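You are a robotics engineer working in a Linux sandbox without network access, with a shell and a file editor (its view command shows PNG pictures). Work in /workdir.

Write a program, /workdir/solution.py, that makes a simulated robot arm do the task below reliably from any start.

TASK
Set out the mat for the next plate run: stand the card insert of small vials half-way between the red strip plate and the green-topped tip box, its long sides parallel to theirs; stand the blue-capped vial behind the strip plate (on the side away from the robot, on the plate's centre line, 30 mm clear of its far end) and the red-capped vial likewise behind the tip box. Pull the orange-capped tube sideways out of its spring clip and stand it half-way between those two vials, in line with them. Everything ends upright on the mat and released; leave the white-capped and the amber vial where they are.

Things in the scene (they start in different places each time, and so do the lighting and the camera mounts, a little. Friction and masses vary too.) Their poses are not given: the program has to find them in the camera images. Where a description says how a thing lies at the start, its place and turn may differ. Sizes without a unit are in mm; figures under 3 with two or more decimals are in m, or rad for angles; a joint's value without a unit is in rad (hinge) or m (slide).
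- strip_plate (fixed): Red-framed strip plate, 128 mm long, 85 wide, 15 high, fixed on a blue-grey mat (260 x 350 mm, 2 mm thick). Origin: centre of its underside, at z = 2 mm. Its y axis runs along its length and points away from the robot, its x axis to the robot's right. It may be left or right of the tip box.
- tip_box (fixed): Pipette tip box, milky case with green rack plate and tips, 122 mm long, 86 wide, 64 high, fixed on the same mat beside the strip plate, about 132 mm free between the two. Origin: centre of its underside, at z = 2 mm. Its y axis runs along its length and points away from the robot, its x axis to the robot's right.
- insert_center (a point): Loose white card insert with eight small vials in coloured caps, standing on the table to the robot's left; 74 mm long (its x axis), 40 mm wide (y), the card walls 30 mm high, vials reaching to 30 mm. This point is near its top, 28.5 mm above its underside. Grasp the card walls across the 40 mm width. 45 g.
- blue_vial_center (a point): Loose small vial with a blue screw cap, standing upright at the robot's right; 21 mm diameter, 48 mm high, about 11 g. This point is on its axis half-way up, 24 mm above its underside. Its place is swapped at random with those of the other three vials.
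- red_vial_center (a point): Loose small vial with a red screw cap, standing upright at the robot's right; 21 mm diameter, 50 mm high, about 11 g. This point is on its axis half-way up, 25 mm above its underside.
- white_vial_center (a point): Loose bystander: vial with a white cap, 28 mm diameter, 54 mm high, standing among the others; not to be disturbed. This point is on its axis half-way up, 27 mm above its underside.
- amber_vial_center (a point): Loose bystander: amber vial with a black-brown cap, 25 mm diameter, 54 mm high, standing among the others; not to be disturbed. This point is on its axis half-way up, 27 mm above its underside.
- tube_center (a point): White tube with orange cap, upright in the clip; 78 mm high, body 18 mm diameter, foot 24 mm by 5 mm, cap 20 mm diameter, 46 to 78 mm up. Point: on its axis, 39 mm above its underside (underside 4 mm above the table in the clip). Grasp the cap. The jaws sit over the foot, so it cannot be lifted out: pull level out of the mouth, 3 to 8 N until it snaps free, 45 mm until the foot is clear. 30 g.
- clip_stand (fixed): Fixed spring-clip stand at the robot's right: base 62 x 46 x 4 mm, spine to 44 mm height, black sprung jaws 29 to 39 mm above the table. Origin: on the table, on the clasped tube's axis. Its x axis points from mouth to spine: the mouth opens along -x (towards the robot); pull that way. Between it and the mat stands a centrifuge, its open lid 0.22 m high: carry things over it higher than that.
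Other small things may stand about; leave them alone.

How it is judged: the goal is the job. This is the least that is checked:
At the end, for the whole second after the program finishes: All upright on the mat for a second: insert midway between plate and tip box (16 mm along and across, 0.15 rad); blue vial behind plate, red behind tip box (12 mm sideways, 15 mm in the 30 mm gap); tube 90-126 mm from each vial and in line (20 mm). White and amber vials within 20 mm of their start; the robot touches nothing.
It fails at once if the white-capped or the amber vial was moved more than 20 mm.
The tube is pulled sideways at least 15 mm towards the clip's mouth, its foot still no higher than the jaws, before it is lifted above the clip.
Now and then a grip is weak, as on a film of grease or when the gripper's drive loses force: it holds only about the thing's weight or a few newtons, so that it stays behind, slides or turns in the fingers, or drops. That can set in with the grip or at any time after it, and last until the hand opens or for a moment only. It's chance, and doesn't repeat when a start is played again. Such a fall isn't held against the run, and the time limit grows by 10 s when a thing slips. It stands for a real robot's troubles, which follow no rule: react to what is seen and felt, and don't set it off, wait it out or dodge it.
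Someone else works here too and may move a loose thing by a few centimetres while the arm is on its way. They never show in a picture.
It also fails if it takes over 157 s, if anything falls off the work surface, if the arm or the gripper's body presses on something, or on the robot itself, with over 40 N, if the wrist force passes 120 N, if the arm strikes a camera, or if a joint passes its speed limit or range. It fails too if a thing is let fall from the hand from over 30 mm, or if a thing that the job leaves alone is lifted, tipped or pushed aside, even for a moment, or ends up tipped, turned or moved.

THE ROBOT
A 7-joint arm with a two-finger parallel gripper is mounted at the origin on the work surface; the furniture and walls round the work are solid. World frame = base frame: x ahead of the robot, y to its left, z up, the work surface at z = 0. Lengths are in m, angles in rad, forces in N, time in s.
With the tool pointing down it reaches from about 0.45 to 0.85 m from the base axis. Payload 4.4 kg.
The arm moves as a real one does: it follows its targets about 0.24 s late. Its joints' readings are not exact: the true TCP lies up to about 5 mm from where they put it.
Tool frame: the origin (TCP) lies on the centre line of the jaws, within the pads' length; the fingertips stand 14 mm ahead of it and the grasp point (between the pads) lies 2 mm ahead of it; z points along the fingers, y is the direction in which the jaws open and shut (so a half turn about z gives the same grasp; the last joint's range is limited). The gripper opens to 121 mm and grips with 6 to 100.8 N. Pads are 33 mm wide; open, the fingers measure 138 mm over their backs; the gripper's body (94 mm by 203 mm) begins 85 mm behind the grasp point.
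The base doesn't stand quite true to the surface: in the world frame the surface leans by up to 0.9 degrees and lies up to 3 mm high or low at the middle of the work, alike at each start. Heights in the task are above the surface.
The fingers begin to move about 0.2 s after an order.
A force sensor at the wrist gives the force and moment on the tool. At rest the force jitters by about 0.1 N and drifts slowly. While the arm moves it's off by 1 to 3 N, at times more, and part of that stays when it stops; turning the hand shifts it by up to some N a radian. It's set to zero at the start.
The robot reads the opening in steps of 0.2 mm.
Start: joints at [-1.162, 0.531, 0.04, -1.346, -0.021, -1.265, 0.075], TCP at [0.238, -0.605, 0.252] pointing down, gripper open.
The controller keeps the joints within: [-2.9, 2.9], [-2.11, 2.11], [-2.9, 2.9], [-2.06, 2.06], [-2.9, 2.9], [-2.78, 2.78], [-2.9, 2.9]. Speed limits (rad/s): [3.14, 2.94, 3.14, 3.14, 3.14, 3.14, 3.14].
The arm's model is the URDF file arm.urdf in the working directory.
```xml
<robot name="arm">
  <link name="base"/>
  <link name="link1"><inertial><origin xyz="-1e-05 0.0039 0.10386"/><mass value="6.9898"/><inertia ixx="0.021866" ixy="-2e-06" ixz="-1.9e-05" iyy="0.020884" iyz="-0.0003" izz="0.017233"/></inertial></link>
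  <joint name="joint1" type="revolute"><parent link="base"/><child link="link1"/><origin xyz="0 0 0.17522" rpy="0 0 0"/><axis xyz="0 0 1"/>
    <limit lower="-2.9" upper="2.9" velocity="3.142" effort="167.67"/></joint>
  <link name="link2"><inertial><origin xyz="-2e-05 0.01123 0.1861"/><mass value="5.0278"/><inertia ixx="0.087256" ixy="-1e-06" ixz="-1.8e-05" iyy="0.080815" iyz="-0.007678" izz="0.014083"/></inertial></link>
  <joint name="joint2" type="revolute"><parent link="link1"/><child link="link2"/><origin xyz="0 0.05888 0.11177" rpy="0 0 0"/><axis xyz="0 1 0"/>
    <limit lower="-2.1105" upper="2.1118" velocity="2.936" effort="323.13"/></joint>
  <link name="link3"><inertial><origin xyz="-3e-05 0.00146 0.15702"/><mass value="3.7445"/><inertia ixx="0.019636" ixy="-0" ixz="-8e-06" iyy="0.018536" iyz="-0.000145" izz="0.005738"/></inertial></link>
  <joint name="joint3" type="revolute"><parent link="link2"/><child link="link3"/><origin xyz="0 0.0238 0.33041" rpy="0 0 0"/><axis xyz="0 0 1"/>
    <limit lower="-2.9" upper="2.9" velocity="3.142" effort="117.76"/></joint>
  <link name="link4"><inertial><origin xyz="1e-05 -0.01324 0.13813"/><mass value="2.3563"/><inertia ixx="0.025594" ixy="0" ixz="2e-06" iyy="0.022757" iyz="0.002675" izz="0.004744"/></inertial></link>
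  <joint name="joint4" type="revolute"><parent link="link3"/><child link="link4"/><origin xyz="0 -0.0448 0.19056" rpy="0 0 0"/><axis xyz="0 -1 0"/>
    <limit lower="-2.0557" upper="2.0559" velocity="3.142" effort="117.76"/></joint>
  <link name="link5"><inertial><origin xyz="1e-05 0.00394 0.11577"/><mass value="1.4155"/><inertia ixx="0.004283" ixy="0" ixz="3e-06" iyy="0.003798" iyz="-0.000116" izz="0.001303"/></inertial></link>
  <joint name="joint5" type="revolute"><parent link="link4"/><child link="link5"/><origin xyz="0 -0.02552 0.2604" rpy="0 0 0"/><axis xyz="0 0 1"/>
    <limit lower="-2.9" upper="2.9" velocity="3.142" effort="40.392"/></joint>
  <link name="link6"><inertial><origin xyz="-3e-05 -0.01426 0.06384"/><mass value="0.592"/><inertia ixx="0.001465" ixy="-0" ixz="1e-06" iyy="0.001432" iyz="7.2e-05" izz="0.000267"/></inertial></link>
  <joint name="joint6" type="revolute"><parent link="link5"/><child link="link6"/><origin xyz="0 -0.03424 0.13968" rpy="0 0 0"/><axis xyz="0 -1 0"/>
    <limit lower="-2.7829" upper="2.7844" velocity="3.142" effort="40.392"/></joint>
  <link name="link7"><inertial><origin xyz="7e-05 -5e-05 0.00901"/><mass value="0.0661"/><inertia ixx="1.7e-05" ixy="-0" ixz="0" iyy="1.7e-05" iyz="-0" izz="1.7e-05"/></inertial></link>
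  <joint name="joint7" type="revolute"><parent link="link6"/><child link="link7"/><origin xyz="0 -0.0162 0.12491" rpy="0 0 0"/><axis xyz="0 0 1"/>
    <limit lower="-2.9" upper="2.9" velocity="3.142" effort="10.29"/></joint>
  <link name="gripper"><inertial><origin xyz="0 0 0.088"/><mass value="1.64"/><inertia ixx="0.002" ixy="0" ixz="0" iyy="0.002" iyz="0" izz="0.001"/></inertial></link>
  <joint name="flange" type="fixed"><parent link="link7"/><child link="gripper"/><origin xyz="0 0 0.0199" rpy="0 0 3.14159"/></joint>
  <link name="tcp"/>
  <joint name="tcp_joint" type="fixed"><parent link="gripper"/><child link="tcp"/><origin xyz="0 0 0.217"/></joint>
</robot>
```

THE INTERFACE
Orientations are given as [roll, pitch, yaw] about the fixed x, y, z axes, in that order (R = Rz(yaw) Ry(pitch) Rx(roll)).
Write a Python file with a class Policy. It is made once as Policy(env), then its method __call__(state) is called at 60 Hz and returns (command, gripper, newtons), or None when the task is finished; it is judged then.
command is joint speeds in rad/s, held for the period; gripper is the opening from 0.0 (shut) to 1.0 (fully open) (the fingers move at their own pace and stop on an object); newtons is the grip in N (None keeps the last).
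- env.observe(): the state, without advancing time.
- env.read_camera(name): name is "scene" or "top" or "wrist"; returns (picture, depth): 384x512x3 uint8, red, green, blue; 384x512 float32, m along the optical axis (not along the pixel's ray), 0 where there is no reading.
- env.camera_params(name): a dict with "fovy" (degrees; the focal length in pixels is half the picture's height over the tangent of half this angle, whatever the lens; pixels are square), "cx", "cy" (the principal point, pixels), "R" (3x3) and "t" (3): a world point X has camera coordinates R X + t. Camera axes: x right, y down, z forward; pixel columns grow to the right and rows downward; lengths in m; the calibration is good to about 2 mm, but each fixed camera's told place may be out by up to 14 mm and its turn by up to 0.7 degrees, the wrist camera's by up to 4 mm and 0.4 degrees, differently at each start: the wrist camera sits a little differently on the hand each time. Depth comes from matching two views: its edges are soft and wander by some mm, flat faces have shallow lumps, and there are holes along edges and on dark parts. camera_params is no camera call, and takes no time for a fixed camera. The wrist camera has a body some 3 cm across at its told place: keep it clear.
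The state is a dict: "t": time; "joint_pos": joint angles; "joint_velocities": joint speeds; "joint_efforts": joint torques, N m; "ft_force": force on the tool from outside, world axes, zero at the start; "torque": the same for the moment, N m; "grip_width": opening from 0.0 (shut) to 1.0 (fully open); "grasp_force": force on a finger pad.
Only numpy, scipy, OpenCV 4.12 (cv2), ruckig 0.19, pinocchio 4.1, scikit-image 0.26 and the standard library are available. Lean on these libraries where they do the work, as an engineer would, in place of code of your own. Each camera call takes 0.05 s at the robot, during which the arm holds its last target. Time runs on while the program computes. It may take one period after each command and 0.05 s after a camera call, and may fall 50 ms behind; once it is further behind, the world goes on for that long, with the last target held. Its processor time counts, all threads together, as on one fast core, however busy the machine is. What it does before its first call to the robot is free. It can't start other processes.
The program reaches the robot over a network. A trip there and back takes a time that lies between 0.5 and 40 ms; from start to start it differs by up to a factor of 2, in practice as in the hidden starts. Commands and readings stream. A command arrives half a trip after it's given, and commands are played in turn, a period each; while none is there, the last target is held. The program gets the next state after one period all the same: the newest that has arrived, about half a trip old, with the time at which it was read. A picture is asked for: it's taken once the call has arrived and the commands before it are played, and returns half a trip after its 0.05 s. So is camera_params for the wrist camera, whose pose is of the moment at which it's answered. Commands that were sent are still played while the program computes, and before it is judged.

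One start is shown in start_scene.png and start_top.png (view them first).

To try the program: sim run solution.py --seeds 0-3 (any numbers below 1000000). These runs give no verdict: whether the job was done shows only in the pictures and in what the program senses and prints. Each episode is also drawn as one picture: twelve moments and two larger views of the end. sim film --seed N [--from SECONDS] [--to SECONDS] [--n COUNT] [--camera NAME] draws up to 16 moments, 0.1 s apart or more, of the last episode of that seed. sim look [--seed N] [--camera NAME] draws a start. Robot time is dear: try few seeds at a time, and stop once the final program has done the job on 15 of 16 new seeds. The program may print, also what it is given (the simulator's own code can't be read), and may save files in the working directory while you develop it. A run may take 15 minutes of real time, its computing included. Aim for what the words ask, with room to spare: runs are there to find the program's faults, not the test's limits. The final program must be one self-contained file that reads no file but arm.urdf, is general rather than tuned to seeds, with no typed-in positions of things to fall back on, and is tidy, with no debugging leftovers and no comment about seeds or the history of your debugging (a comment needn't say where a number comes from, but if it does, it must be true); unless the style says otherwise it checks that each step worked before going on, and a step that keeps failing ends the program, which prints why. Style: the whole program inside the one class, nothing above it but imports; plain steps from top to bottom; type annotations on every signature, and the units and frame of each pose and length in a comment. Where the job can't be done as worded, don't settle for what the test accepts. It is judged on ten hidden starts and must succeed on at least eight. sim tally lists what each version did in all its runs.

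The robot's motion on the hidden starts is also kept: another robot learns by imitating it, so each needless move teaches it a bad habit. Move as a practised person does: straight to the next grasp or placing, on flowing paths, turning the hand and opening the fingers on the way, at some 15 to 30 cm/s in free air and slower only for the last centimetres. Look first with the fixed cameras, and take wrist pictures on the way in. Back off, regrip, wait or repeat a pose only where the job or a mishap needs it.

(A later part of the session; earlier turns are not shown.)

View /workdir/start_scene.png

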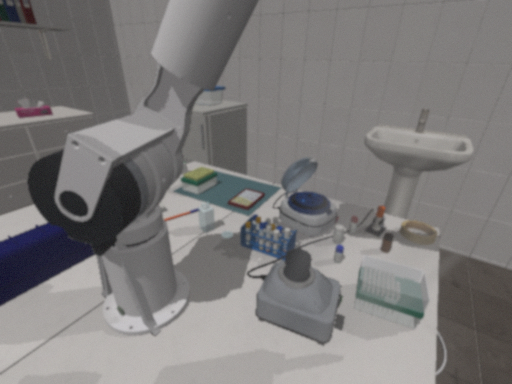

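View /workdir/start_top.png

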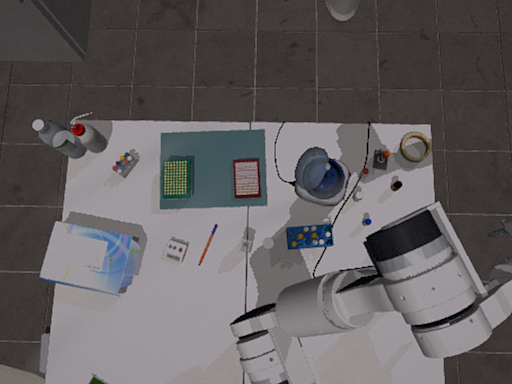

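```bash
cd /workdir && wc -l solution.py && sed -n 1,520p solution.py
```

```bash
cd /workdir && sed -n 520,1100p solution.py
```

```text
1179 solution.py
from collections import deque
from collections.abc import Callable, Generator, Iterator, Sequence
from dataclasses import dataclass, field, replace
from typing import Any

import cv2
import numpy as np
import pinocchio as pin
import ruckig
from scipy.interpolate import BSpline
from scipy.optimize import least_squares


class Policy:
    """Sets out the mat: the two vials, the tube from its clip, then the card insert.

    Lengths are in m, angles in rad, forces in N, times in s. Places are in the base frame unless a comment says
    "tool frame". A "height" is measured up from the table, a "z" from the base. A "heading" is an angle about the
    base's z axis. A hand "pose" is [x, y, z, yaw, pitch, swivel]: the TCP, turned by roll = pi, pitch and yaw, with
    joint 3 at swivel. Pitch leans the hand about the jaws' axis; at 0 it points straight down.
    """

    Steps = Generator[None, None, Any]  # yields once in each control period
    Pixels = tuple[np.ndarray, np.ndarray]  # rows, columns

    PERIOD = 1 / 60  # s
    EXPOSURE_LEAD = 0.05  # s from a picture to the state that comes back with it
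    CRUISE = 0.28  # m/s
    FULL_OPENING = 0.121  # m
    FINGERTIP = 0.014  # m, tool frame z
    PAD_ROOT = -0.044  # m, tool frame z at which the blue pads begin
    PAD_HALF_WIDTH = 0.0165  # m, tool frame x
    MAT = 0.002  # m thick
    GAP = 0.030  # m between a vial and the far end of its fixture
    CLIP_SIZE = np.array([0.062, 0.046])  # m, length and width of the stand's base
    PULL = 0.052  # m out of the clip's mouth
    STEEP = 0.45  # rad of pitch, used only to stand up a fallen thing
    TRIES = 7  # for each thing
    CELL = 0.004  # m, side of a cell of the height map
    MAP_CORNER = np.array([0.0, -0.8])  # m, least x and y of the height map
    MAP_SHAPE = (225, 400)  # cells along x and y
    HUES = {"red": (170, 6), "orange": (6, 22), "blue": (110, 128), "green": (55, 86)}  # OpenCV's 0..179

    class Failure(Exception):
        """The job cannot go on."""

    @dataclass
    class Thing:
        """A loose thing and what is known of it."""
        name: str
        colour: str
        length: float  # m
        width: float  # m
        height: float  # m
        grip_height: float  # m from its underside to the TCP
        force: float  # N of grip
        foot: np.ndarray | None = None  # m, [x, y, z] of the centre of its underside; None while it is lost
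        heading: float = 0.0  # rad: the insert's long axis, or the way in which a fallen thing's cap points
        lean: float = 0.0  # rad from upright
        backdrop: np.ndarray | None = None  # m, the height map without it, kept from its first grasp
        placed: bool = False
        tries: int = 0

    @dataclass
    class Fixture:
        """The strip plate or the tip box."""
        name: str
        colour: str
        size: np.ndarray  # m, length and width
        height: float  # m
        level: float  # m, height at which its outline is taken
        pose: np.ndarray | None = None  # [x, y, heading] of its centre and length, in m and rad
        edges: list[np.ndarray] = field(default_factory=list)  # m, [x, y] outline points of each wrist picture

    @dataclass
    class View:
        """One picture, pixel by pixel."""
        close: bool  # taken by the wrist camera
        hsv: np.ndarray
        depth: np.ndarray  # m along the optical axis
        xyz: np.ndarray  # m, base frame
        local: np.ndarray  # m, tool frame
        height: np.ndarray  # m above the table
        seen: np.ndarray  # has depth and does not show the robot
        steep: np.ndarray  # on a depth edge, where the points are not to be trusted
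        table: np.ndarray  # the table is z = table . [x, y, 1]
        projection: np.ndarray  # 3 x 4, from the base frame to pixels

    @dataclass
    class Hold:
        """How a thing sits in the hand."""
        thing: "Policy.Thing"
        width: float  # m between the jaws
        foot: np.ndarray  # m, tool frame, centre of its underside
        up: np.ndarray  # unit vector, tool frame, its own axis
        pitch: float  # rad, of the hand when it gripped
        standing: bool  # it is to be put down upright, not lying
        stopover: np.ndarray | None = None  # m, [x, y] of an empty place where it is put down to be taken afresh

    def __init__(self, env: Any) -> None:
        self.env = env
        self.model = pin.buildModelFromUrdf("arm.urdf")
        self.data = self.model.createData()
        self.tcp = self.model.getFrameId("tcp")
        self.planner = ruckig.Ruckig(7, self.PERIOD)  # progress along a route, and six corrections to its end
        self.blue = self.Thing("blue vial", "blue", 0.021, 0.021, 0.048, 0.028, 20.0)
        self.red = self.Thing("red vial", "red", 0.021, 0.021, 0.050, 0.030, 20.0)
        self.tube = self.Thing("tube", "orange", 0.020, 0.020, 0.078, 0.062, 40.0)
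        self.insert = self.Thing("insert", "red", 0.074, 0.040, 0.055, 0.022, 30.0)  # height over its caps
        self.things = [self.insert, self.blue, self.red, self.tube]
        self.plate = self.Fixture("strip plate", "red", np.array([0.128, 0.085]), 0.015, 0.008)
        self.box = self.Fixture("tip box", "green", np.array([0.122, 0.086]), 0.064, 0.046)
        self.clip: np.ndarray | None = None  # [x, y, heading] of the clip stand, in m and rad
        self.clip_measured = False
        self.heights = np.full(self.MAP_SHAPE, -1, np.float32)  # m, map of what stands on the table; -1 if unseen
        self.table_z = 0.0  # m, where the wrist camera last looked
        self.mat_z: list[float] = []  # m, measurements at the place the hand is heading for
        self.top_shift = np.zeros(2)  # m, [x, y] correction to the top camera's told place
        self.lenses: dict[str, tuple[np.ndarray, np.ndarray]] = {}
        self.history: deque[np.ndarray] = deque(maxlen=30)  # [time, joints, opening]
        self.pushes: deque[float] = deque(maxlen=30)  # N, upward force on the tool
        self.hold: Policy.Hold | None = None
        self.unchecked: Policy.Thing | None = None  # let go of, but not yet looked at
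        self.opening = self.FULL_OPENING  # m, ordered
        self.force = 20.0  # N, ordered
        self.steps = self._job()

    def __call__(self, state: dict[str, Any]) -> tuple[np.ndarray, float, float] | None:
        self._note(state)
        self.speeds = np.zeros(7)
        try:
            next(self.steps)
        except StopIteration:
            return None
        except self.Failure as reason:
            print(f"Stopped: {reason}.")
            return None
        return self.speeds, self.opening / self.FULL_OPENING, self.force

    # ------------------------------------------------------------------ The job

    def _job(self) -> Steps:
        """The hand starts by the vials and the tube goes between them, so the insert comes last."""
        self._survey()
        vials = sorted((self.blue, self.red),
                       key=lambda vial: np.inf if vial.foot is None else np.linalg.norm(vial.foot - self.pose[:3]))
        order = [*vials, self.tube, self.insert]
        while True:
            waiting = [thing for thing in order if not thing.placed]
            if waiting:
                yield from self._set_out(waiting[0])
            elif (yield from self._inspect()):
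                print("The mat is set out.")
                return

    def _survey(self) -> None:
        """Finds everything from the start pose."""
        self.joints = np.array(self.state["joint_pos"])  # rad, ordered
        tool = self._tool(self.joints)
        self.pose = np.r_[tool.translation, pin.rpy.matrixToRpy(tool.rotation)[2], 0.0, self.joints[2]]  # ordered
        self.cameras = {name: self.env.camera_params(name) for name in ("top", "scene", "wrist")}
        self.mount = tool.inverse() * self._told_place("wrist")  # the wrist camera, tool frame
        self._calibrate_on_fingers(self._look("wrist"))
        top = self._look("top")
        for fixture in (self.plate, self.box):
            self._find_fixture(top, fixture)
        for thing in self.things:
            self._sight(top, thing)
        if self.blue.foot is None and self.red.foot is None:  # the arm hides both from above
            scene = self._look("scene")
            for vial in (self.blue, self.red):
                self._sight(scene, vial)

    def _set_out(self, thing: Thing) -> Steps:
        """One try at one thing. A step that fails ends the try."""
        thing.tries += 1
        if thing.tries > self.TRIES:
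            raise self.Failure(f"the {thing.name} is not in place after {self.TRIES} tries")
        if thing.foot is None or thing.lean:
            yield from self._search(thing)
            view = self._look("wrist")
            if not all([self._check(view, other) for other in self.things if other.placed]):
                return  # in falling it has knocked another thing, which comes first
        if not (yield from self._reach(thing)):
            return
        if not (yield from self._grip(thing)):
            return
        if not (yield from self._carry(thing)):
            return
        yield from self._release(thing)

    def _reach(self, thing: Thing) -> Steps:
        """Brings the open fingers round the thing, steering by wrist pictures on the way in."""
        self._stamp(self.heights, thing, 0.0, 0.008 if self._pull(thing) is None else 0.028)
        grasps, opening = self._plan_grasp(thing)
        goal = self._choose(grasps(thing), opening)
        if goal is None:
            raise self.Failure(f"the arm cannot get the hand to the {thing.name}")
        self._stamp(self.heights, thing, self._top(thing) - self.table_z, 0.004)  # the route has to clear it
        self._set_off(goal, opening, hover=self._top(thing) + 0.04)
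        self._stamp(self.heights, thing, 0.0, 0.008)
        marks = [0.21, 0.145, 0.095, 0.04, 0.004]  # m still to go at which a picture is taken
        sighted, glances = bool(thing.lean), 0
        while self._advance(cleared=sighted):
            yield
            if self.travelled > self.lift_off:
                self.opening = opening
            if self._push() > 10.0:
                return (yield from self._give_up(f"The hand met something on its way to the {thing.name}."))
            if self.unchecked and self.travelled > 0.1 and not self._check(self._look("wrist"), self.unchecked):
                return (yield from self._give_up("Going back for it."))
            hovering = not sighted and self.remaining < self.descent + 0.001
            if not (self._passed(marks) or hovering) or thing.lean:
                continue
            if not self._sight(self._look("wrist"), thing):
                glances += hovering
                if glances < 3:
                    continue
                thing.foot = None
                return (yield from self._give_up(f"The {thing.name} is not where it was."))
            sighted = True
            self._stamp(self.heights, thing, 0.0, 0.008)
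            if thing.lean or not self._retarget(self._revise(grasps(thing), opening)):
                return (yield from self._give_up(f"The {thing.name} has moved."))
            if 0.03 < self.remaining < 0.1 and not self._room(self.goal[None], opening)[0]:
                return (yield from self._give_up(f"There is no room for the hand at the {thing.name}."))
        return True

    def _grip(self, thing: Thing) -> Steps:
        """Shuts the fingers and checks that they hold the thing firmly."""
        if thing.backdrop is None:
            thing.backdrop = self.heights.copy()
            self._stamp(thing.backdrop, thing, 0.0, 0.02)
        endways = bool(thing.lean) and abs(np.sin(self.pose[3] - thing.heading)) > 0.7
        width = thing.height if endways else thing.length if thing.lean else thing.width
        opening = self.opening
        for _ in range(3):
            yield from self._shut(thing.force)
            if abs(self.width - width) > 0.005:
                print(f"The fingers missed the {thing.name}.")
                yield from self._open(max(opening, self.width + 0.006))
                thing.foot = None
                return False
            if self.state["grasp_force"] > 0.25 * thing.force:
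                break
            print(f"The grip on the {thing.name} is weak.")
            yield from self._open(opening)
            yield from self._wait(0.1)
        else:
            raise self.Failure(f"the gripper has no force to hold the {thing.name}")
        tool = self._tool(self.state["joint_pos"])
        foot = tool.actInv(thing.foot) * [1, endways, 1]
        standing = not thing.lean or abs(self.pose[4]) > self.STEEP
        self.hold = self.Hold(thing, self.width, foot, tool.rotation.T @ self._axis(thing), self.pose[4], standing)
        return True

    def _carry(self, thing: Thing) -> Steps:
        """Pulls the tube out of its clip if it is in it, carries the thing over and lowers it onto the mat."""
        opening = self.hold.width + 0.016
        self.mat_z = []
        for self.hold.stopover in self._stopovers():
            goal = self._choose(self._placings(), opening)
            if goal is not None:
                break
        else:
            raise self.Failure(f"there is no room to put the {thing.name} down")
        self._set_off(goal, opening, hover=goal[2] + 0.04, pull=self._pull(thing), landing=0.018)
        marks = [0.34, 0.24, 0.15, 0.085, 0.035]  # m still to go at which a picture is taken
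        while self._advance() or self._sinking():
            yield
            held = abs(self.width - self.hold.width) < 0.005
            if held and self._passed(marks):
                view = self._look("wrist")
                held = self._sight_held(view)
                self._sight_mat(view)
                self._retarget(self._revise(self._placings(), opening))
            if not held or (self.travelled < self.lift_off and self._strain() > 45.0):
                self.hold, thing.foot, self.opening = None, None, max(opening, self.width + 0.004)
                return (yield from self._give_up(f"The {thing.name} {'is stuck' if held else 'has slipped'}."))
            if self.remaining < 0.03 and self._push() > 4.0:
                break
        return True

    def _release(self, thing: Thing) -> Steps:
        """Lets go. While the fingers get moving, the top camera looks at what is still to be fetched."""
        hold, self.opening = self.hold, self.hold.width + 0.016
        yield
        top = self._look("top")
        for other in self.things:
            if other is not thing and not other.placed:
                self._sight(top, other)
        yield from self._open(self.opening)
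        tool = self._tool(self.state["joint_pos"])
        self.hold, thing.foot = None, tool.act(hold.foot)
        if hold.stopover is None:
            thing.lean, thing.heading, thing.placed = 0.0, self.pose[3], True
            self.unchecked = thing
        elif hold.standing:
            thing.lean, thing.heading = 0.0, self.pose[3] + np.pi / 2
        else:
            axis = tool.rotation @ hold.up
            thing.heading = np.arctan2(axis[1], axis[0])
        self._stamp(self.heights, thing, self._top(thing) - self.table_z)

    def _inspect(self) -> Steps:
        """Lifts the hand clear above the insert, from where the wrist camera sees the whole mat."""
        x, y, heading = self._destination(self.insert)
        goal = self._poses(np.array([x, y, self.table_z + 0.15]), [heading], [0.0])[0]
        if np.linalg.norm(goal[:2] - self.pose[:2]) < 0.02 and 0 <= self.pose[4] < 0.3:
            goal = np.r_[self.pose[:2], goal[2], self.pose[3:]]
        yield from self._move(goal)
        view = self._look("wrist")
        for thing in self.things:
            if self._sight(view, thing):
                self._check(view, thing)
            else:
                print(f"The {thing.name} is not to be seen in its place.")
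                thing.foot, thing.placed = None, False
        return all(thing.placed for thing in self.things)

    def _check(self, view: View, thing: Thing) -> bool:
        """False, and the thing is to be done again, if the view shows it fallen or out of place."""
        self.unchecked = None
        if self._sight(view, thing):
            x, y, heading = self._destination(thing)
            off = np.hypot(x - thing.foot[0], y - thing.foot[1]) > (0.012 if thing is self.insert else 0.009)
            skew = thing is self.insert and abs(np.sin(thing.heading - heading)) > 0.12
            if thing.lean or off or skew:
                print(f"The {thing.name} does not stand in its place.")
                thing.placed = False
        return thing.placed

    # ------------------------------------------------------------------ After a mishap

    def _give_up(self, reason: str) -> Steps:
        """Brakes along the route and says why."""
        print(reason)
        self.motion.control_interface = ruckig.ControlInterface.Velocity
        while self._advance():
            yield
        return False

    def _search(self, thing: Thing) -> Steps:
        """Finds a lost thing, and measures a fallen one from above once it has stopped rolling."""
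        if thing.foot is not None and (yield from self._examine(thing)):
            return
        azimuth = np.arctan2(self.pose[1], self.pose[0])
        for turn in (None, 0.0, -0.6, 0.6):  # rad about the base, for look-outs that clear the top camera's view
            if turn is None:
                yield from self._wait(0.6 if thing.backdrop is not None else 0.0)
            else:
                way = np.clip(azimuth + turn, -1.0, 0.7)
                look_out = np.array([0.46 * np.cos(way), 0.46 * np.sin(way), 0.34])
                yield from self._move(self._poses(look_out, [way], [0.0])[0])
            for camera in ("wrist", "top", "scene") if thing.backdrop is None else ("wrist", "top"):
                if not self._sight(self._look(camera), thing):
                    yield
                elif not thing.lean or (yield from self._examine(thing)):
                    return
        raise self.Failure(f"the {thing.name} is not to be seen in a position in which it can be picked up")

    def _examine(self, thing: Thing) -> Steps:
        """Hovers over a fallen thing until two wrist pictures agree on where it is."""
        for _ in range(6):
            centre = thing.foot + thing.height / 2 * self._axis(thing)
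            way = np.arctan2(centre[1], centre[0])
            above = centre + [-0.045 * np.cos(way), -0.045 * np.sin(way), 0.13]
            if np.linalg.norm(above - self.pose[:3]) > 0.035 or self.pose[4]:
                goal = self._poses(above, [way], [0.0], reachable=False)[0]
                goal[2] = max(goal[2], self._least_z(goal[None], self._hand_points(self.width), 0.024)[0] + 0.03)
                while self._span(goal[None])[0] < 0.47:
                    goal[2] += 0.01
                goal[5] = self._swivel(self._span(goal[None]))[0]
                yield from self._move(goal)
            places = []
            for pause in (0.15, 0.5):
                yield from self._wait(pause)
                if not self._sight(self._look("wrist"), thing):
                    thing.foot = None
                    return False
                places.append(thing.foot)
            if np.linalg.norm(places[1] - places[0]) < 0.002:
                return True
            yield from self._wait(1.0)
        raise self.Failure(f"the {thing.name} does not come to rest")

    # ------------------------------------------------------------------ Where the hand has to be

    def _destination(self, thing: Thing) -> np.ndarray:
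        """[x, y, heading] on the mat, in m and rad."""
        middle = (self.plate.pose + self.box.pose) / 2
        if thing is self.insert:
            return middle
        if thing is self.tube:
            ends = [vial.foot[:2] if vial.placed else self._destination(vial)[:2] for vial in (self.blue, self.red)]
            return np.r_[np.mean(ends, axis=0), middle[2]]
        fixture = self.plate if thing is self.blue else self.box
        behind = fixture.size[0] / 2 + self.GAP + thing.width / 2
        return fixture.pose + behind * self._direction(fixture.pose[2])

    def _stopovers(self) -> Iterator[np.ndarray | None]:
        """Where the held thing may go, best first: None for its own place, then [x, y] (m) of empty places."""
        if self.hold.standing and not (self.hold.thing is self.insert and self.insert.lean):
            yield None  # not so for a tipped insert, which is held by its ends
        empty = np.abs(cv2.medianBlur(self.heights, 3)) < 0.009
        space = self.CELL * cv2.distanceTransform(empty.astype(np.uint8), cv2.DIST_L2, 5)
        places = self.MAP_CORNER + self.CELL * (np.dstack(np.indices(self.MAP_SHAPE)) + 0.5)
        merit = np.minimum(space, 0.08) - 0.03 * np.linalg.norm(places - self.pose[:2], axis=2)
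        usable = (np.abs(np.linalg.norm(places, axis=2) - 0.56) < 0.04) & (space > 0.045) & (places[..., 0] > 0.2)
        while usable.any():
            place = places[usable][np.argmax(merit[usable])]
            yield place
            usable &= np.linalg.norm(places - place, axis=2) > 0.06

    def _pull(self, thing: Thing) -> np.ndarray | None:
        """The level move [x, y, 0], in m, that frees the tube from the clip; None if it is free."""
        if thing is not self.tube or thing.lean or np.linalg.norm(thing.foot[:2] - self.clip[:2]) > 0.04:
            return None
        mouth = -self._direction(self.clip[2])
        return (self.PULL - (thing.foot[:2] - self.clip[:2]) @ mouth[:2]) * mouth

    def _plan_grasp(self, thing: Thing) -> tuple[Callable[[Thing], np.ndarray], float]:
        """The first kind of grasp for which there is room, and the opening for it in m."""
        kinds = [(self._upright_grasps, thing.width)]
        if thing.lean:
            kinds = [(self._raising_grasps, thing.length), (self._side_grasps, thing.length),
                     (self._end_grasps, thing.height)]
        for grasps, width in kinds:
            poses = grasps(thing)
            for spare, needed in ((0.020, 0.008), (0.012, 0.004)):  # m of opening, m of room
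                if len(poses) and self._room(poses, width + spare).max() >= needed:
                    return grasps, width + spare
        if thing.lean:
            raise self.Failure(f"the {thing.name} lies where the hand cannot get at it")
        return self._upright_grasps, thing.width + 0.016  # the wrist camera will tell whether there really is no room

    def _upright_grasps(self, thing: Thing) -> np.ndarray:
        """The insert is taken across its width, the clipped tube with one finger behind it, to push it out."""
        yaws, pitches = np.radians(np.arange(-180, 180, 15)), [0.0]
        if thing is self.insert:
            x, y, heading = self._destination(thing)
            yaws = thing.heading + np.pi * np.arange(-2, 3)
            placings = self._poses(np.array([x, y, 0.025]), [heading], [0.0, 0.2, 0.4, -0.2])
            pitches = placings[:, 4]  # leaning gets the hand's body past a tall neighbour
        elif self._pull(thing) is not None:
            yaws = self.clip[2] + np.pi * np.arange(-1.5, 2)
        poses = self._poses(thing.foot + [0, 0, thing.grip_height], yaws, pitches)
        poses[:, 2] += self.PAD_HALF_WIDTH * np.abs(np.sin(poses[:, 4]))
        return poses

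    def _raising_grasps(self, thing: Thing) -> np.ndarray:
        """Leaning over a fallen thing's cap, so that leaning the other way stands it up."""
        poses = [self._fallen_grasp(thing, max(thing.grip_height, 0.027), turn, np.cos(turn) * (thing.lean - rest))
                 for turn in np.pi * np.arange(-2, 3) for rest in (0.78, 1.0) if thing.lean - rest > self.STEEP]
        return np.vstack([pose for pose in poses if not len(pose) or self._attainable(pose[0])] + [np.zeros((0, 6))])

    def _side_grasps(self, thing: Thing) -> np.ndarray:
        """From above, across a fallen thing."""
        return np.vstack([self._fallen_grasp(thing, share * thing.height, turn, pitch) for pitch in (0.0, 0.3, -0.3)
                          for share in (0.5, 0.25, 0.75) for turn in np.pi * np.arange(-2, 3)])

    def _end_grasps(self, thing: Thing) -> np.ndarray:
        """Straight down onto the two ends of a fallen thing, with the pads to one side if it lies along a wall."""
        poses = np.vstack([self._fallen_grasp(thing, thing.height / 2, turn, 0.0)
                           for turn in np.pi * np.arange(-1.5, 2)])
        aside = np.r_[self._direction(thing.heading + np.pi / 2), 0, 0, 0]
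        return np.vstack([poses + offset * aside for offset in (0.0, 0.012, -0.012)])

    def _fallen_grasp(self, thing: Thing, along: float, turn: float, pitch: float) -> np.ndarray:
        """The pose, if it is in reach, with the fingertips 2.5 mm above the ground, `along` m up the thing's axis."""
        point = thing.foot + along * self._axis(thing)
        point[2] += 0.0025 + self.FINGERTIP * np.cos(pitch) + self.PAD_HALF_WIDTH * abs(np.sin(pitch)) - thing.width / 2
        return self._poses(point, [thing.heading + turn], [pitch], required=False)

    def _placings(self) -> np.ndarray:
        """The hand poses that put the held thing down: in its place, or at a stopover to be taken afresh."""
        hold = self.hold
        x, y, heading = self._destination(hold.thing) if hold.stopover is None else (*hold.stopover, 0.0)
        floor = np.median(self.mat_z) if self.mat_z else self.table_z + self.MAT
        if hold.standing:
            pitch = -np.arctan2(hold.up[0], -hold.up[2])
            aligned = hold.thing is self.insert and hold.stopover is None
            yaws = heading + np.radians(np.arange(-180, 181, 180 if aligned else 15))
            return self._poses(np.array([x, y, floor - 0.001]), yaws, [pitch if abs(pitch) > 0.03 else 0.0], hold.foot)
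        outwards = np.arctan2(y, x) + np.arctan2(hold.up[1], hold.up[0])  # the yaw with the cap away from the base
        yaws = outwards + np.add.outer([0, -0.45, 0.45], [0, -2 * np.pi, 2 * np.pi]).ravel()
        centre = hold.foot + hold.thing.height / 2 * hold.up
        return self._poses(np.array([x, y, floor + hold.thing.width / 2 + 0.004]), yaws, [hold.pitch], centre)

    def _poses(self, point: np.ndarray, yaws: Sequence[float], pitches: Sequence[float],
               anchor: np.ndarray = np.zeros(3), required: bool = True, reachable: bool = True) -> np.ndarray:
        """The hand poses within reach that put `anchor` (m, tool frame) at `point` (m)."""
        poses = np.array([[*point, yaw, pitch, 0.0] for pitch in pitches for yaw in yaws])
        poses[:, :3] -= self._rotations(poses) @ anchor
        span = self._span(poses)
        poses[:, 5] = self._swivel(span)
        usable = ((span > 0.40) | (not reachable)) & (span < 0.88)
        usable &= np.abs(poses[:, 3] - np.arctan2(point[1], point[0])) < 2.75
        if required and not usable.any():
            raise self.Failure(f"the place {point.round(3)} is out of reach")
        return poses[usable]

    def _choose(self, poses: np.ndarray, opening: float) -> np.ndarray | None:
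        """The pose with room round the hand that takes least turning; None if a steep pose is needed and none fits."""
        room = self._room(poses, opening)
        twist = poses[:, 3] - np.arctan2(poses[:, 1], poses[:, 0])
        cost = self._crowding(room) + 0.6 * np.abs(poses[:, 3] - self.pose[3]) + 0.5 * twist ** 2
        cost += 10 * np.clip(np.abs(poses[:, 4] - 0.03), 0, self.STEEP)
        if self.hold and not (self.plate.edges and self.box.edges):
            cost += 3 * np.clip(1.0 - poses[:, 3], 0, None)  # the camera leads, to see the mat on the way in
        for index in np.argsort(cost):
            if (room[index] or abs(poses[index, 4]) < self.STEEP) and self._attainable(poses[index]):
                return poses[index]
        return None

    def _revise(self, poses: np.ndarray, opening: float) -> np.ndarray:
        """The pose most like the route's present end, unless another has much more room."""
        change = np.abs(poses[:, 3:5] - self.goal[3:5]).sum(axis=1)
        if abs(self.goal[4]) > self.STEEP or self.hold and self.hold.stopover is not None:
            return poses[np.argmin(change)]
```

```text
            return poses[np.argmin(change)]
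        return poses[np.argmin(self._crowding(self._room(poses, opening)) + 3 * change + 1.5 * (change > change.min()))]

    @staticmethod
    def _crowding(room: np.ndarray) -> np.ndarray:
        """The cost of having only so much room (m)."""
        return np.interp(room, [0, 0.004, 0.008, 0.012, 0.016, 0.024], [12, 5, 2.2, 0.9, 0.3, 0])

    def _room(self, poses: np.ndarray, opening: float) -> np.ndarray:
        """For each pose, the free space round the hand in m, sideways; 0 if it would touch something."""
        hand = self._hand_points(opening, laden=self.hold is not None and self.hold.stopover is not None)
        room = np.zeros(len(poses))
        for margin in (0.0, 0.004, 0.008, 0.012, 0.020):
            room[self._least_z(poses, hand, margin) < poses[:, 2] + 0.002] = margin + 0.004
        return room

    def _hand_points(self, opening: float, laden: bool = False) -> np.ndarray:
        """Points on the fingers, body, camera and wrist, and on the held thing if `laden`; m, tool frame."""
        def block(xs: Sequence[float], ys: Sequence[float], zs: Sequence[float]) -> np.ndarray:
            return np.stack(np.meshgrid(xs, ys, zs), axis=-1).reshape(-1, 3)

        fingers = opening / 2 + np.array([0.002, 0.009])
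        parts = [block(np.linspace(-1, 1, 5) * self.PAD_HALF_WIDTH, [*fingers, *-fingers], [self.FINGERTIP, -0.02]),
                 block(np.linspace(-0.032, 0.030, 5), np.linspace(-0.102, 0.102, 15), [-0.083]),
                 block([-0.048], np.linspace(-0.06, 0.06, 9), [-0.083]),
                 block([-0.065], np.linspace(-0.02, 0.02, 3), [-0.083]),
                 block([-0.035, 0.030], np.linspace(-0.102, 0.102, 9), [-0.15, -0.22]),
                 block([0.05, 0.07, 0.09], [-0.043, -0.023, -0.003], [-0.178]),
                 block([-0.065, 0.065], np.linspace(-0.1, 0.1, 7), [-0.29, -0.36])]
        if laden:
            hold, thing = self.hold, self.hold.thing
            level = np.array([0, 1, 0] if abs(hold.up[1]) < 0.7 else [1, 0, 0])  # a level axis across the thing
            size = [thing.width, thing.length] if thing.lean else [thing.length, thing.width]
            body = block(np.linspace(-0.5, 0.5, 5), np.linspace(-0.5, 0.5, 5), [0, 0.5, 1]) * [*size, thing.height]
            parts.append(hold.foot + body @ [np.cross(level, hold.up), level, hold.up])
        return np.vstack(parts)

    def _least_z(self, poses: np.ndarray, hand: np.ndarray, margin: float) -> np.ndarray:
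        """For each pose, the lowest TCP z (m) at which `hand` clears all that stands within `margin` m of it."""
        size = 2 * round(margin / self.CELL) + 1
        around = np.array([[1, 1, 1], [1, 0, 1], [1, 1, 1]], np.uint8)
        heights = np.minimum(self.heights, cv2.dilate(self.heights, around))  # a lone high cell is noise
        heights = cv2.dilate(heights, cv2.getStructuringElement(cv2.MORPH_ELLIPSE, (size, size)))
        offsets = hand @ self._rotations(poses).transpose(0, 2, 1)
        under = heights[self._cells(poses[:, None, :2] + offsets[..., :2])]
        return (np.where(under > 0.009, under, -0.01) - offsets[..., 2]).max(axis=1) + self.table_z

    def _span(self, poses: np.ndarray) -> np.ndarray:
        """For each pose, the distance from shoulder to wrist in m."""
        return np.linalg.norm(poses[:, :3] - 0.362 * self._rotations(poses)[:, :, 2] - [0, 0, 0.287], axis=1)

    @staticmethod
    def _swivel(span: np.ndarray) -> np.ndarray:
        """Joint 3, in rad. Swinging the elbow out keeps joint 4 off its limit when the wrist is near the shoulder."""
        return -np.clip((0.518 - span) / 0.1, 0, 1.2)

    def _attainable(self, goal: np.ndarray) -> bool:
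        """Whether the arm gets to a steeply leaning or far turned pose inside its limits and with a bent wrist."""
        if abs(goal[4]) < self.STEEP and abs(goal[3] - np.arctan2(goal[1], goal[0])) < 2.2:
            return True
        above = np.array([0, 0, 0.12, 0, 0, 0])
        poses = np.vstack([self._between(self.pose + above, goal + above, np.linspace(0, 1, 25)), goal])
        joints = self._follow(poses)
        inside = (np.abs(joints) < self.model.upperPositionLimit - 0.025).all() and (joints[:, 5] < -0.22).all()
        return bool(inside and np.linalg.norm(self._tool(joints[-1]).translation - goal[:3]) < 0.003)

    @staticmethod
    def _rotations(poses: np.ndarray) -> np.ndarray:
        return np.array([pin.rpy.rpyToMatrix(np.pi, pose[4], pose[3]) for pose in poses])

    @staticmethod
    def _direction(heading: float) -> np.ndarray:
        return np.array([np.cos(heading), np.sin(heading), 0.0])

    def _top(self, thing: Thing) -> float:
        """z of the thing's highest point, in m."""
        return float(thing.foot[2] + thing.height * np.cos(thing.lean) + thing.width / 2 * np.sin(thing.lean))

    def _axis(self, thing: Thing) -> np.ndarray:
        """Unit vector from the thing's underside to its top."""
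        return np.sin(thing.lean) * self._direction(thing.heading) + [0, 0, np.cos(thing.lean)]

    # ------------------------------------------------------------------ Moving

    def _move(self, goal: np.ndarray) -> Steps:
        """Goes to a pose in free air."""
        self._set_off(goal, self.opening, hover=goal[2], landing=0.1)
        while self._advance():
            yield
        yield from self._wait(0.2)

    def _wait(self, seconds: float) -> Steps:
        for _ in range(round(seconds / self.PERIOD)):
            yield

    def _shut(self, force: float) -> Steps:
        """Shuts the fingers with `force` (N) and waits until they have stopped."""
        self.opening, self.force = 0.0, force
        widths: deque[float] = deque(maxlen=5)
        yield from self._wait(0.3)
        for _ in range(90):
            widths.append(self.width)
            if len(widths) == widths.maxlen and np.ptp(widths) < 0.0003:
                return
            yield

    def _open(self, opening: float) -> Steps:
        """Orders an opening (m) and waits until the fingers are on their way."""
        self.opening, start = opening, self.width
        for _ in range(60):
            if self.width > min(start + 0.004, opening - 0.002):
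                return
            yield
        raise self.Failure("the fingers do not open")

    def _set_off(self, goal: np.ndarray, opening: float, hover: float, pull: np.ndarray | None = None,
                 landing: float = 0.04) -> None:
        """Lays and times a route: `pull` (m), straight up, an arch, and straight down from z = `hover` (m).

        It ends at the speed `landing` (m/s).
        """
        start, head = self.pose.copy(), [self.pose]
        if pull is not None:
            start[:3] += pull
            bend = np.linspace(0, np.pi / 2, 8)[:, None]
            corner = 0.008 * ((np.sin(bend) - 1) * pull / np.linalg.norm(pull) + (1 - np.cos(bend)) * [0, 0, 1])
            head += list(start + np.pad(corner, ((0, 0), (0, 3))))
        arch = self._arch(start, goal, opening, hover)
        corners = np.vstack([head, arch, goal])
        turns = np.abs(np.diff(self._follow(corners), axis=0)).max(axis=1)  # rad, of the joint that moves most
        lengths = np.maximum(np.linalg.norm(np.diff(corners[:, :3], axis=0), axis=1), 0.2 * turns)
        along = np.r_[0, np.cumsum(lengths)] + 1e-6 * np.arange(len(corners))
        self.stations = np.linspace(0, along[-1], int(along[-1] / 0.001) + 2)  # m along the route
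        self.route = np.column_stack([np.interp(self.stations, along, axis) for axis in corners.T])
        self.lift_off, self.descent = along[len(head)], lengths[-1]  # m of the straight parts at the two ends
        leaving = 0.08 + 3.5 * np.clip(self.stations - along[len(head) - 1], 0, None)
        arriving = landing + 3.2 * self.stations[::-1]
        speed = (self.CRUISE ** -4 + leaving ** -4 + arriving ** -4) ** -0.25  # m/s, a rounded minimum
        self.schedule = (np.cumsum(1 / speed) - 1 / speed[0]) * self.stations[1]  # s at each station
        self.goal, self.travelled, self.remaining, self.settling = goal, 0.0, along[-1], 0
        self.rest_force = np.array(self.state["ft_force"])
        self.motion, self.next_motion = ruckig.InputParameter(7), ruckig.OutputParameter(7)
        self.motion.synchronization = ruckig.Synchronization.No
        self.motion.max_velocity = [1.0, 0.12, 0.12, 0.12, 1.0, 0.6, 0.6]
        self.motion.max_acceleration = [5.0, 0.5, 0.5, 0.5, 3.0, 2.0, 2.0]
        self.motion.max_jerk = [60.0, 4.0, 4.0, 4.0, 20.0, 15.0, 15.0]

    def _arch(self, start: np.ndarray, goal: np.ndarray, opening: float, hover: float) -> np.ndarray:
        """Poses along the shortest arch from above `start` to above `goal` that clears the height map."""
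        shares, turn = np.linspace(0, 1, 41), np.abs(goal[3:5] - start[3:5]).sum()
        distance = max(np.linalg.norm(goal[:2] - start[:2]), 0.08 * turn)
        track = self._between(start, goal, shares)
        hand = self._hand_points(max(opening, self.width), laden=self.hold is not None)
        clear_from, clear_to = self._least_z(track[[0, -1]], hand, 0.012) + 0.015
        rises = clear_from > start[2] or self.hold is not None
        z_from = max(clear_from, start[2] + 0.02) if rises else start[2]
        z_to = max(clear_to, hover)
        needed = self._least_z(track, hand, 0.024) + 0.04
        needed = np.minimum(needed, np.minimum(z_from + 8 * shares * distance, z_to + 8 * (1 - shares) * distance))

        basis = BSpline.design_matrix(np.linspace(0, 1, 81), [0, 0, 0, 0.5, 1, 1, 1], 2).toarray()
        share, bow = basis[:, 2] + basis[:, 3], min(0.07, 0.4 * distance)
        ups, downs = np.mgrid[0:0.36:0.015, 0:0.36:0.015].reshape(2, -1)
        arches = basis @ np.broadcast_arrays(z_from, z_from + bow * rises + ups, z_to + bow + downs, z_to)
        intrusion = np.clip(np.interp(share, shares, needed)[:, None] - arches, 0, None).max(axis=0)
        length = np.hypot(np.diff(arches, axis=0), distance * np.diff(share)[:, None]).sum(axis=0)
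        return self._between(start, goal, share, arches[:, np.argmin(length + 100 * intrusion)])

    def _between(self, start: np.ndarray, goal: np.ndarray, share: np.ndarray,
                 z: np.ndarray | None = None) -> np.ndarray:
        """Poses at shares of the way from `start` to `goal`, at `z` (m). A steep hand straightens before it turns."""
        def ease(begin: float, end: float) -> np.ndarray:
            part = np.clip((share - begin) / (end - begin), 0, 1)
            return part * part * (3 - 2 * part)

        turn = ease(0.0, 0.85)
        poses = start + np.c_[share, share, share, turn, turn, turn] * (goal - start)
        if max(abs(start[4]), abs(goal[4])) > self.STEEP:
            poses[:, 3] = start[3] + ease(0.2, 0.8) * (goal[3] - start[3])
            poses[:, 4] = start[4] * (1 - ease(0.0, 0.45)) + goal[4] * ease(0.55, 1.0)
        poses[:, 2] = poses[:, 2] if z is None else z
        poses[:, 5] = np.minimum(poses[:, 5], self._swivel(self._span(poses)) + max(start[5], 0.0))
        return poses

    def _advance(self, cleared: bool = True) -> bool:
        """Orders one period of the route; False at its end. The last descent waits until it is `cleared` and true."""
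        steering = self.motion.control_interface == ruckig.ControlInterface.Position
        if steering:
            correction = self.goal - self.route[-1]
            pending = self._misalignment(correction - self.motion.current_position[1:]) > 0.006
            waits = not cleared or (pending and self.remaining > self.descent - 0.02)
            stop = np.interp(self.stations[-1] - self.descent * waits, self.stations, self.schedule)
            self.motion.target_position = [max(stop, self.motion.current_position[0]), *correction]
        finished = self.planner.update(self.motion, self.next_motion) == ruckig.Result.Finished
        self.next_motion.pass_to_input(self.motion)
        clock, *correction = self.next_motion.new_position
        self.travelled = np.interp(clock, self.schedule, self.stations)
        self.remaining = self.stations[-1] - self.travelled
        pose = np.array([np.interp(self.travelled, self.stations, axis) for axis in self.route.T]) + correction
        if np.abs(pose - self.pose).max() > 1e-9:
            self._order(pose)
            return True
        return not finished or (steering and self.remaining > 1e-4)

    def _retarget(self, goal: np.ndarray) -> bool:
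        """Bends the route to a new end; False if the fingers are too far down for that."""
        if self._misalignment(goal - self.goal) > 0.009 and self.remaining < self.descent:
            return False
        self.goal = goal
        return True

    @staticmethod
    def _misalignment(difference: np.ndarray) -> float:
        """About how far, in m, a difference of two poses moves a finger sideways."""
        return float(np.hypot(*difference[:2]) + np.abs(difference[3:5]) @ [0.04, 0.1])

    def _passed(self, marks: list[float]) -> bool:
        """Strikes off the marks (m still to go) that the route has passed, and says whether there were any."""
        count = len(marks)
        marks[:] = [mark for mark in marks if mark < self.remaining]
        return len(marks) < count

    def _sinking(self) -> bool:
        """Whether the lagging arm is still on its way down to the end of the route."""
        self.settling += 1
        return self.settling < 30 and self._tool(self.state["joint_pos"]).translation[2] > self.pose[2] + 0.003

    def _push(self) -> float:
        """N by which the upward force on the tool has just risen."""
        return float(self.pushes[-1] - np.median(self.pushes))

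    def _strain(self) -> float:
        """N by which the force on the tool has changed since the route began."""
        return float(np.linalg.norm(self.state["ft_force"] - self.rest_force))

    def _order(self, pose: np.ndarray) -> None:
        joints = self._solve(pose, self.joints)
        speeds = (joints - self.joints) / self.PERIOD
        if np.abs(speeds).max() > 2.7 or (np.abs(joints) > self.model.upperPositionLimit - 0.01).any():
            raise self.Failure("the route runs into the arm's joint limits")
        self.speeds, self.joints, self.pose = speeds, joints, pose

    def _follow(self, poses: np.ndarray) -> np.ndarray:
        """Joint angles (rad) along a series of poses that starts near the ordered one."""
        series = [self.joints]
        for pose in poses:
            series.append(self._solve(pose, series[-1]))
        return np.array(series[1:])

    def _solve(self, pose: np.ndarray, guess: np.ndarray) -> np.ndarray:
        """Joint angles (rad) for a pose near that of `guess`."""
        joints, free = guess.copy(), [0, 1, 3, 4, 5, 6]
        joints[2] = pose[5]
        rotation = pin.rpy.rpyToMatrix(np.pi, pose[4], pose[3])
        for _ in range(2):
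            tool = self._tool(joints)
            error = np.r_[pose[:3] - tool.translation, pin.log3(rotation @ tool.rotation.T)]
< truncated lines 258-336 >
...ints that lie on the table."""
        points = points[np.abs(points[:, 2]) < 0.04]
        if len(points) < 100:
            return np.array([0.0, 0.0, self.table_z])
        terms, plane = np.c_[points[:, :2], np.ones(len(points))], np.array([0, 0, np.median(points[:, 2])])
        for tolerance in (0.012, 0.006, 0.004, 0.003):
            on = np.abs(points[:, 2] - terms @ plane) < tolerance
            plane = np.linalg.lstsq(terms[on], points[on, 2], rcond=None)[0]
        return plane

    def _calibrate_on_fingers(self, view: View) -> None:
        """Shifts the wrist camera's told place so that it sees the open fingers where they are."""
        x, y, z = cv2.split(view.local)
        finger = (np.abs(x) < 0.03) & (np.abs(np.abs(y) - self.width / 2) < 0.018) & (np.abs(z + 0.03) < 0.03)
        pad = finger & (np.abs(view.hsv[..., 0].astype(int) - 102) < 9) & (view.hsv[..., 1] > 50)
        side = finger & ~view.steep & ~self._grow(pad, 1)
        inner = pad & ~self._grow(~pad, 1)
        faces = [y[inner & (y * sign > 0)] for sign in (-1, 1)]
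        if min(side.sum(), *map(len, faces)) < 20:
            raise self.Failure("the wrist camera does not see the fingers")
        error = [np.median(x[side]) - self.PAD_HALF_WIDTH, (np.median(faces[0]) + np.median(faces[1])) / 2,
                 np.percentile(z[self._grow(inner, 1) & (y > 0)], 3) - self.PAD_ROOT]
        self.mount.translation = self.mount.translation - np.clip(error, -0.006, 0.006)

    def _cells(self, xy: np.ndarray) -> Pixels:
        cells = np.clip(((xy - self.MAP_CORNER) / self.CELL).astype(int), 0, np.array(self.MAP_SHAPE) - 1)
        return cells[..., 0], cells[..., 1]

    def _chart(self, view: View) -> None:
        """Enters a view in the height map. A cell is lowered only if the camera has seen through its old top.

        Otherwise a look from below would wipe out what overhangs, like the centrifuge's lid.
        """
        use = view.seen & (view.height > -0.02)
        if view.close:
            use &= ~view.steep
            use[1::2], use[:, 1::2] = False, False
        fresh = np.full(self.MAP_SHAPE, -1, np.float32)
        np.maximum.at(fresh, self._cells(view.xyz[use][:, :2]), view.height[use])

        lowered = np.nonzero((fresh > -1) & (fresh < self.heights - 0.01))
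        xy = self.MAP_CORNER + self.CELL * (np.column_stack(lowered) + 0.5)
        tops = np.c_[xy, self.heights[lowered] + xy @ view.table[:2] + view.table[2]]
        image = tops @ view.projection[:, :3].T + view.projection[:, 3]  # column and row times depth, depth
        pixels = np.round(image[:, 1::-1] / np.maximum(image[:, 2:], 1e-3)).astype(int)
        inside = np.clip(pixels, 0, np.array(view.seen.shape) - 1)
        rows, columns = inside.T
        through = (pixels == inside).all(axis=1) & view.seen[rows, columns]
        through &= view.depth[rows, columns] > image[:, 2] + 0.005
        fresh[lowered] = np.where(through, fresh[lowered], -1)
        self.heights = np.where(fresh > -1, fresh, self.heights)

    def _stamp(self, heights: np.ndarray, thing: Thing, height: float, margin: float = 0.0) -> None:
        """Sets a height map to `height` (m) over the thing's footprint and `margin` m round it."""
        across_and_along = [thing.length, thing.height] if thing.lean else [thing.width, thing.length]
        size = (np.array(across_and_along) + 2 * margin) / self.CELL
        cell = ((thing.foot + thing.height / 2 * self._axis(thing))[:2] - self.MAP_CORNER) / self.CELL - 0.5
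        corners = cv2.boxPoints((tuple(cell[::-1]), tuple(size), -np.degrees(thing.heading)))
        cv2.fillConvexPoly(heights, np.round(corners).astype(np.int32), height)

    # ------------------------------------------------------------------ Finding things

    def _find_fixture(self, view: View, fixture: Fixture) -> None:
        """Takes the patch, of the fixture's height or of its colour, that shows that colour and best fits its size."""
        low = view.seen & (view.height > fixture.level - 0.02) & (view.height < fixture.height + 0.012)
        coloured = low & self._coloured(view, fixture.colour)
        least = 0.035  # m of misfit
        for mask, bridge in ((low & (view.height > fixture.level), 0), (coloured, 2)):  # pixels of gap to close
            for blob in self._blobs(self._grow(mask, bridge), 200):
                if coloured[blob].sum() < 50:
                    continue
                pose, size = self._rectangle(view.xyz[blob][mask[blob], :2])
                misfit = np.abs(size - fixture.size).sum()
                if misfit < least and abs(pose[2]) < np.pi / 4:
                    least, fixture.pose = misfit, pose
        if fixture.pose is None:
            raise self.Failure(f"the {fixture.name} is nowhere to be seen")

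    def _sight_mat(self, view: View) -> None:
        """Refines the fixtures from whatever part of their outlines shows, and measures the mat's z."""
        hidden = self._grow(np.pad(~view.seen[1:-1, 1:-1], 1, constant_values=True), 2)
        for fixture, other in ((self.plate, self.box), (self.box, self.plate)):
            distance = self._distance(view, fixture.pose[:2])
            raised = view.seen & (view.height > fixture.level) & (distance < 0.11)
            blobs = [blob for blob in self._blobs(raised, 500) if distance[blob].min() < 0.04]
            if not blobs or len(fixture.edges) > 7:
                continue
            top = np.zeros(raised.shape, np.uint8)
            top[max(blobs, key=lambda blob: len(blob[0]))] = 1
            columns, rows = max(cv2.findContours(top, cv2.RETR_EXTERNAL, cv2.CHAIN_APPROX_NONE)[0], key=len)[:, 0].T
            edge = view.xyz[rows, columns][~hidden[rows, columns], :2]
            if len(edge) < 60:
                continue
            pose, fit = self._fit_rectangle(np.vstack(fixture.edges + [edge]), fixture.size, fixture.pose, "soft_l1")
            if fit < 0.5:
                continue
            if not other.edges:
                self.top_shift += pose[:2] - fixture.pose[:2]
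                other.pose[:2] += pose[:2] - fixture.pose[:2]
            fixture.edges.append(edge)
            fixture.pose = pose
        place = self._destination(self.hold.thing)[:2] if self.hold.stopover is None else self.hold.stopover
        mat = view.seen & (self._distance(view, place) < 0.04) & (np.abs(view.height) < 0.004)
        if mat.sum() > 100:
            self.mat_z = self.mat_z[-2:] + [np.median(view.height[mat]) + view.table @ [*place, 1]]

    def _sight_held(self, view: View) -> bool:
        """Whether the thing is still between the fingers; allows for its having slid down in them."""
        hold = self.hold
        if not hold.standing or hold.up[2] > -0.99:
            return True
        x, y, z = cv2.split(view.local)
        between = (np.abs(x) < 0.04) & (np.abs(y) < hold.width / 2 - 0.004) & (np.abs(z + 0.015) < 0.045)
        tops = z[between & ~view.steep]
        if len(tops) < 15:
            return False
        top = np.percentile(tops, 5 if hold.thing is self.insert else 30)  # m, tool frame z
        if top + hold.thing.height > hold.foot[2] + 0.0015:
            hold.foot[2] = top + hold.thing.height
        return bool(top < self.FINGERTIP)

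    def _sight(self, view: View, thing: Thing) -> bool:
        """Updates what is known of a thing from a view; False if it does not show."""
        before = replace(thing)
        if not (self._find_insert(view) if thing is self.insert else self._find_cap(view, thing)):
            return False
        if before.foot is not None and np.linalg.norm(before.foot - thing.foot) > 0.012:
            self._stamp(self.heights, before, 0.0, 0.004)
            self._chart(view)
        return self._sight_clip(view) if thing is self.tube and thing.backdrop is None else True

    def _candidates(self, view: View, thing: Thing, reach: float) -> np.ndarray:
        """Pixels within `reach` m of where the thing was; once it has been handled, only those above its backdrop."""
        mask = view.seen & (view.height > 0.008) & (view.height < 0.2)
        if thing.foot is not None:
            mask &= self._distance(view, thing.foot[:2]) < reach
        elif thing.backdrop is None:
            mask &= (view.xyz[..., 1] > 0) == (thing is self.insert)  # the insert starts on the left, the rest right
        if thing.backdrop is not None:
            backdrop = cv2.dilate(thing.backdrop, np.ones((3, 3) if view.close else (5, 5)))
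            mask[mask] = view.height[mask] > backdrop[self._cells(view.xyz[mask][:, :2])] + 0.003
        return mask

    def _find_cap(self, view: View, thing: Thing) -> bool:
        """Finds a vial or the tube by its cap: a small patch of its colour with free space round it."""
        candidates = self._candidates(view, thing, 0.12)
        mask = candidates & self._coloured(view, thing.colour)
        if self.insert.foot is not None:
            offset = (view.xyz[mask] - self.insert.foot) @ pin.rpy.rpyToMatrix(0, 0, self.insert.heading)
            mask[mask] = (np.abs(offset[:, :2]) > np.array([self.insert.length, self.insert.width]) / 2 + 0.01).any(axis=1)
        hidden = self._grow(~view.seen, 1)
        for blob in sorted(self._blobs(mask, 30 if view.close else 6), key=lambda blob: -len(blob[0])):
            heights, xy = view.height[blob], view.xyz[blob][:, :2]
            top = np.percentile(heights, 85)
            face = heights > top - (0.002 if view.close else 0.008)
            centre, radius = cv2.minEnclosingCircle(xy[face])
            if not 0.003 < radius < 0.021 or hidden[blob].mean() > 0.25:
                continue
            centre = np.array(centre) if view.close else xy[face].mean(axis=0).astype(float)
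            distance = self._distance(view, centre)
            ring = view.height[view.seen & (distance > 0.022) & (distance < 0.04)]
            if len(ring) < 20:
                continue
            ground = np.percentile(ring, 25)
            if thing.backdrop is None and (ground > 0.008 or np.mean(ring < thing.height - 0.035) < 0.55):
                continue
            level = view.table @ [*centre, 1] if view.close else self.table_z
            if abs(top - ground - thing.height) < (0.009 if view.close else 0.015) and radius < 0.017:
                underside = np.median(heights[face]) - thing.height if view.close else max(ground, 0.0)
                thing.foot, thing.lean = np.r_[centre, level + underside], 0.0
                return True
            if thing.backdrop is not None and self._find_fallen(view, thing, candidates, blob, ground, level):
                return True
        return False

    def _find_fallen(self, view: View, thing: Thing, candidates: np.ndarray, cap: Pixels, ground: float,
                     level: float) -> bool:
        """Fits the ridge of a lying cylinder that starts at `cap`; it lies `ground` m above a table at z = `level`."""
        centre = np.median(view.xyz[cap][:, :2], axis=0)
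        near = candidates & (self._distance(view, centre) < thing.height) & (view.height < ground + 0.045)
        near &= view.height > ground + (0.7 if view.close else 0.45) * thing.width
        xy, heights = view.xyz[near][:, :2] - centre, view.height[near]

        def ridge(heading: float) -> np.ndarray:
            along, across = (xy @ pin.rpy.rpyToMatrix(0, 0, heading)[:2, :2]).T
            return (along < 0.018) & (np.abs(across) < thing.width / 2)

        heading = max(np.radians(np.arange(-180, 180, 10)), key=lambda heading: ridge(heading).sum())
        for _ in range(2):
            on = ridge(heading)
            if on.sum() < 15:
                return False
            way = np.linalg.eigh(np.cov(xy[on].T))[1][:, 1]
            way *= np.sign(way @ self._direction(heading)[:2])
            heading = np.arctan2(way[1], way[0])
        middle = xy[on].mean(axis=0)
        along = (xy[on] - middle) @ way
        first, last = np.percentile(along, [0.5, 99.5])
        if not 0.65 < (last - first) / thing.height < 1.3:
            return False
        slope, crest = np.polyfit(along, heights[on], 1)
        slope = slope if view.close and abs(slope) > 0.15 else 0.0
        axis_height = crest - 0.42 * thing.width if slope else ground + thing.width / 2
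        thing.heading, thing.lean = heading, np.pi / 2 - np.arctan(slope)
        midpoint = np.r_[centre + middle + way * (first + last) / 2, level + axis_height]
        thing.foot = midpoint - thing.height / 2 * self._axis(thing)
        return True

    def _find_insert(self, view: View) -> bool:
        """Finds the insert as a block of its size with red and blue caps; one end may be hidden by the hand."""
        insert, hidden = self.insert, self._grow(~view.seen, 1)
        mask = self._candidates(view, insert, 0.14) & (view.height > 0.022)
        caps = self._coloured(view, "red") | self._coloured(view, "blue")
        for blob in self._blobs(self._grow(mask, 1), 100):
            solid = mask[blob] & ~(view.steep[blob] & view.close)
            capped, cut = caps[blob][solid], hidden[blob][solid]
            if solid.sum() < 50 or capped.mean() < 0.015:
                continue
            heights, xy = view.height[blob][solid], view.xyz[blob][solid, :2]
            top = np.percentile(heights, 95)
            level = view.table @ [*xy.mean(axis=0), 1] if view.close else self.table_z
            if insert.backdrop is not None:
                upper = heights > top - (0.03 if view.close else 0.015)
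                if self._find_tipped_insert(view, xy[upper], level + heights[upper], xy[capped].mean(axis=0)):
                    return True
            elif abs(top - insert.height) > 0.015:
                continue
            if np.median(heights[capped]) < top - 0.02:
                continue
            pose, size = self._rectangle(xy[heights > top - insert.height + (0.022 if view.close else 0.035)])
            short = insert.length - size[0]
            if view.close and cut.any() and 0.003 < short < 0.026:
                way = self._direction(pose[2])
                pose += way * short / 2 * np.sign((np.median(xy[cut], axis=0) - pose[:2]) @ way[:2])
                short = 0.0
            if max(abs(short), abs(size[1] - insert.width)) < (0.005 if view.close else 0.014):
                ring = view.height[view.seen & (np.abs(self._distance(view, pose[:2]) - 0.04) < 0.012)]
                ring = ring[np.abs(ring - (top - insert.height)) < 0.007]
                ground = np.median(ring) if len(ring) > 30 else top - insert.height
                insert.foot, insert.heading, insert.lean = np.r_[pose[:2], level + ground], pose[2], 0.0
                return True
        return False

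    def _find_tipped_insert(self, view: View, xy: np.ndarray, z: np.ndarray, caps: np.ndarray) -> bool:
        """Whether the points (m) are the insert on its long side, with its caps round the place `caps`."""
        insert = self.insert
```

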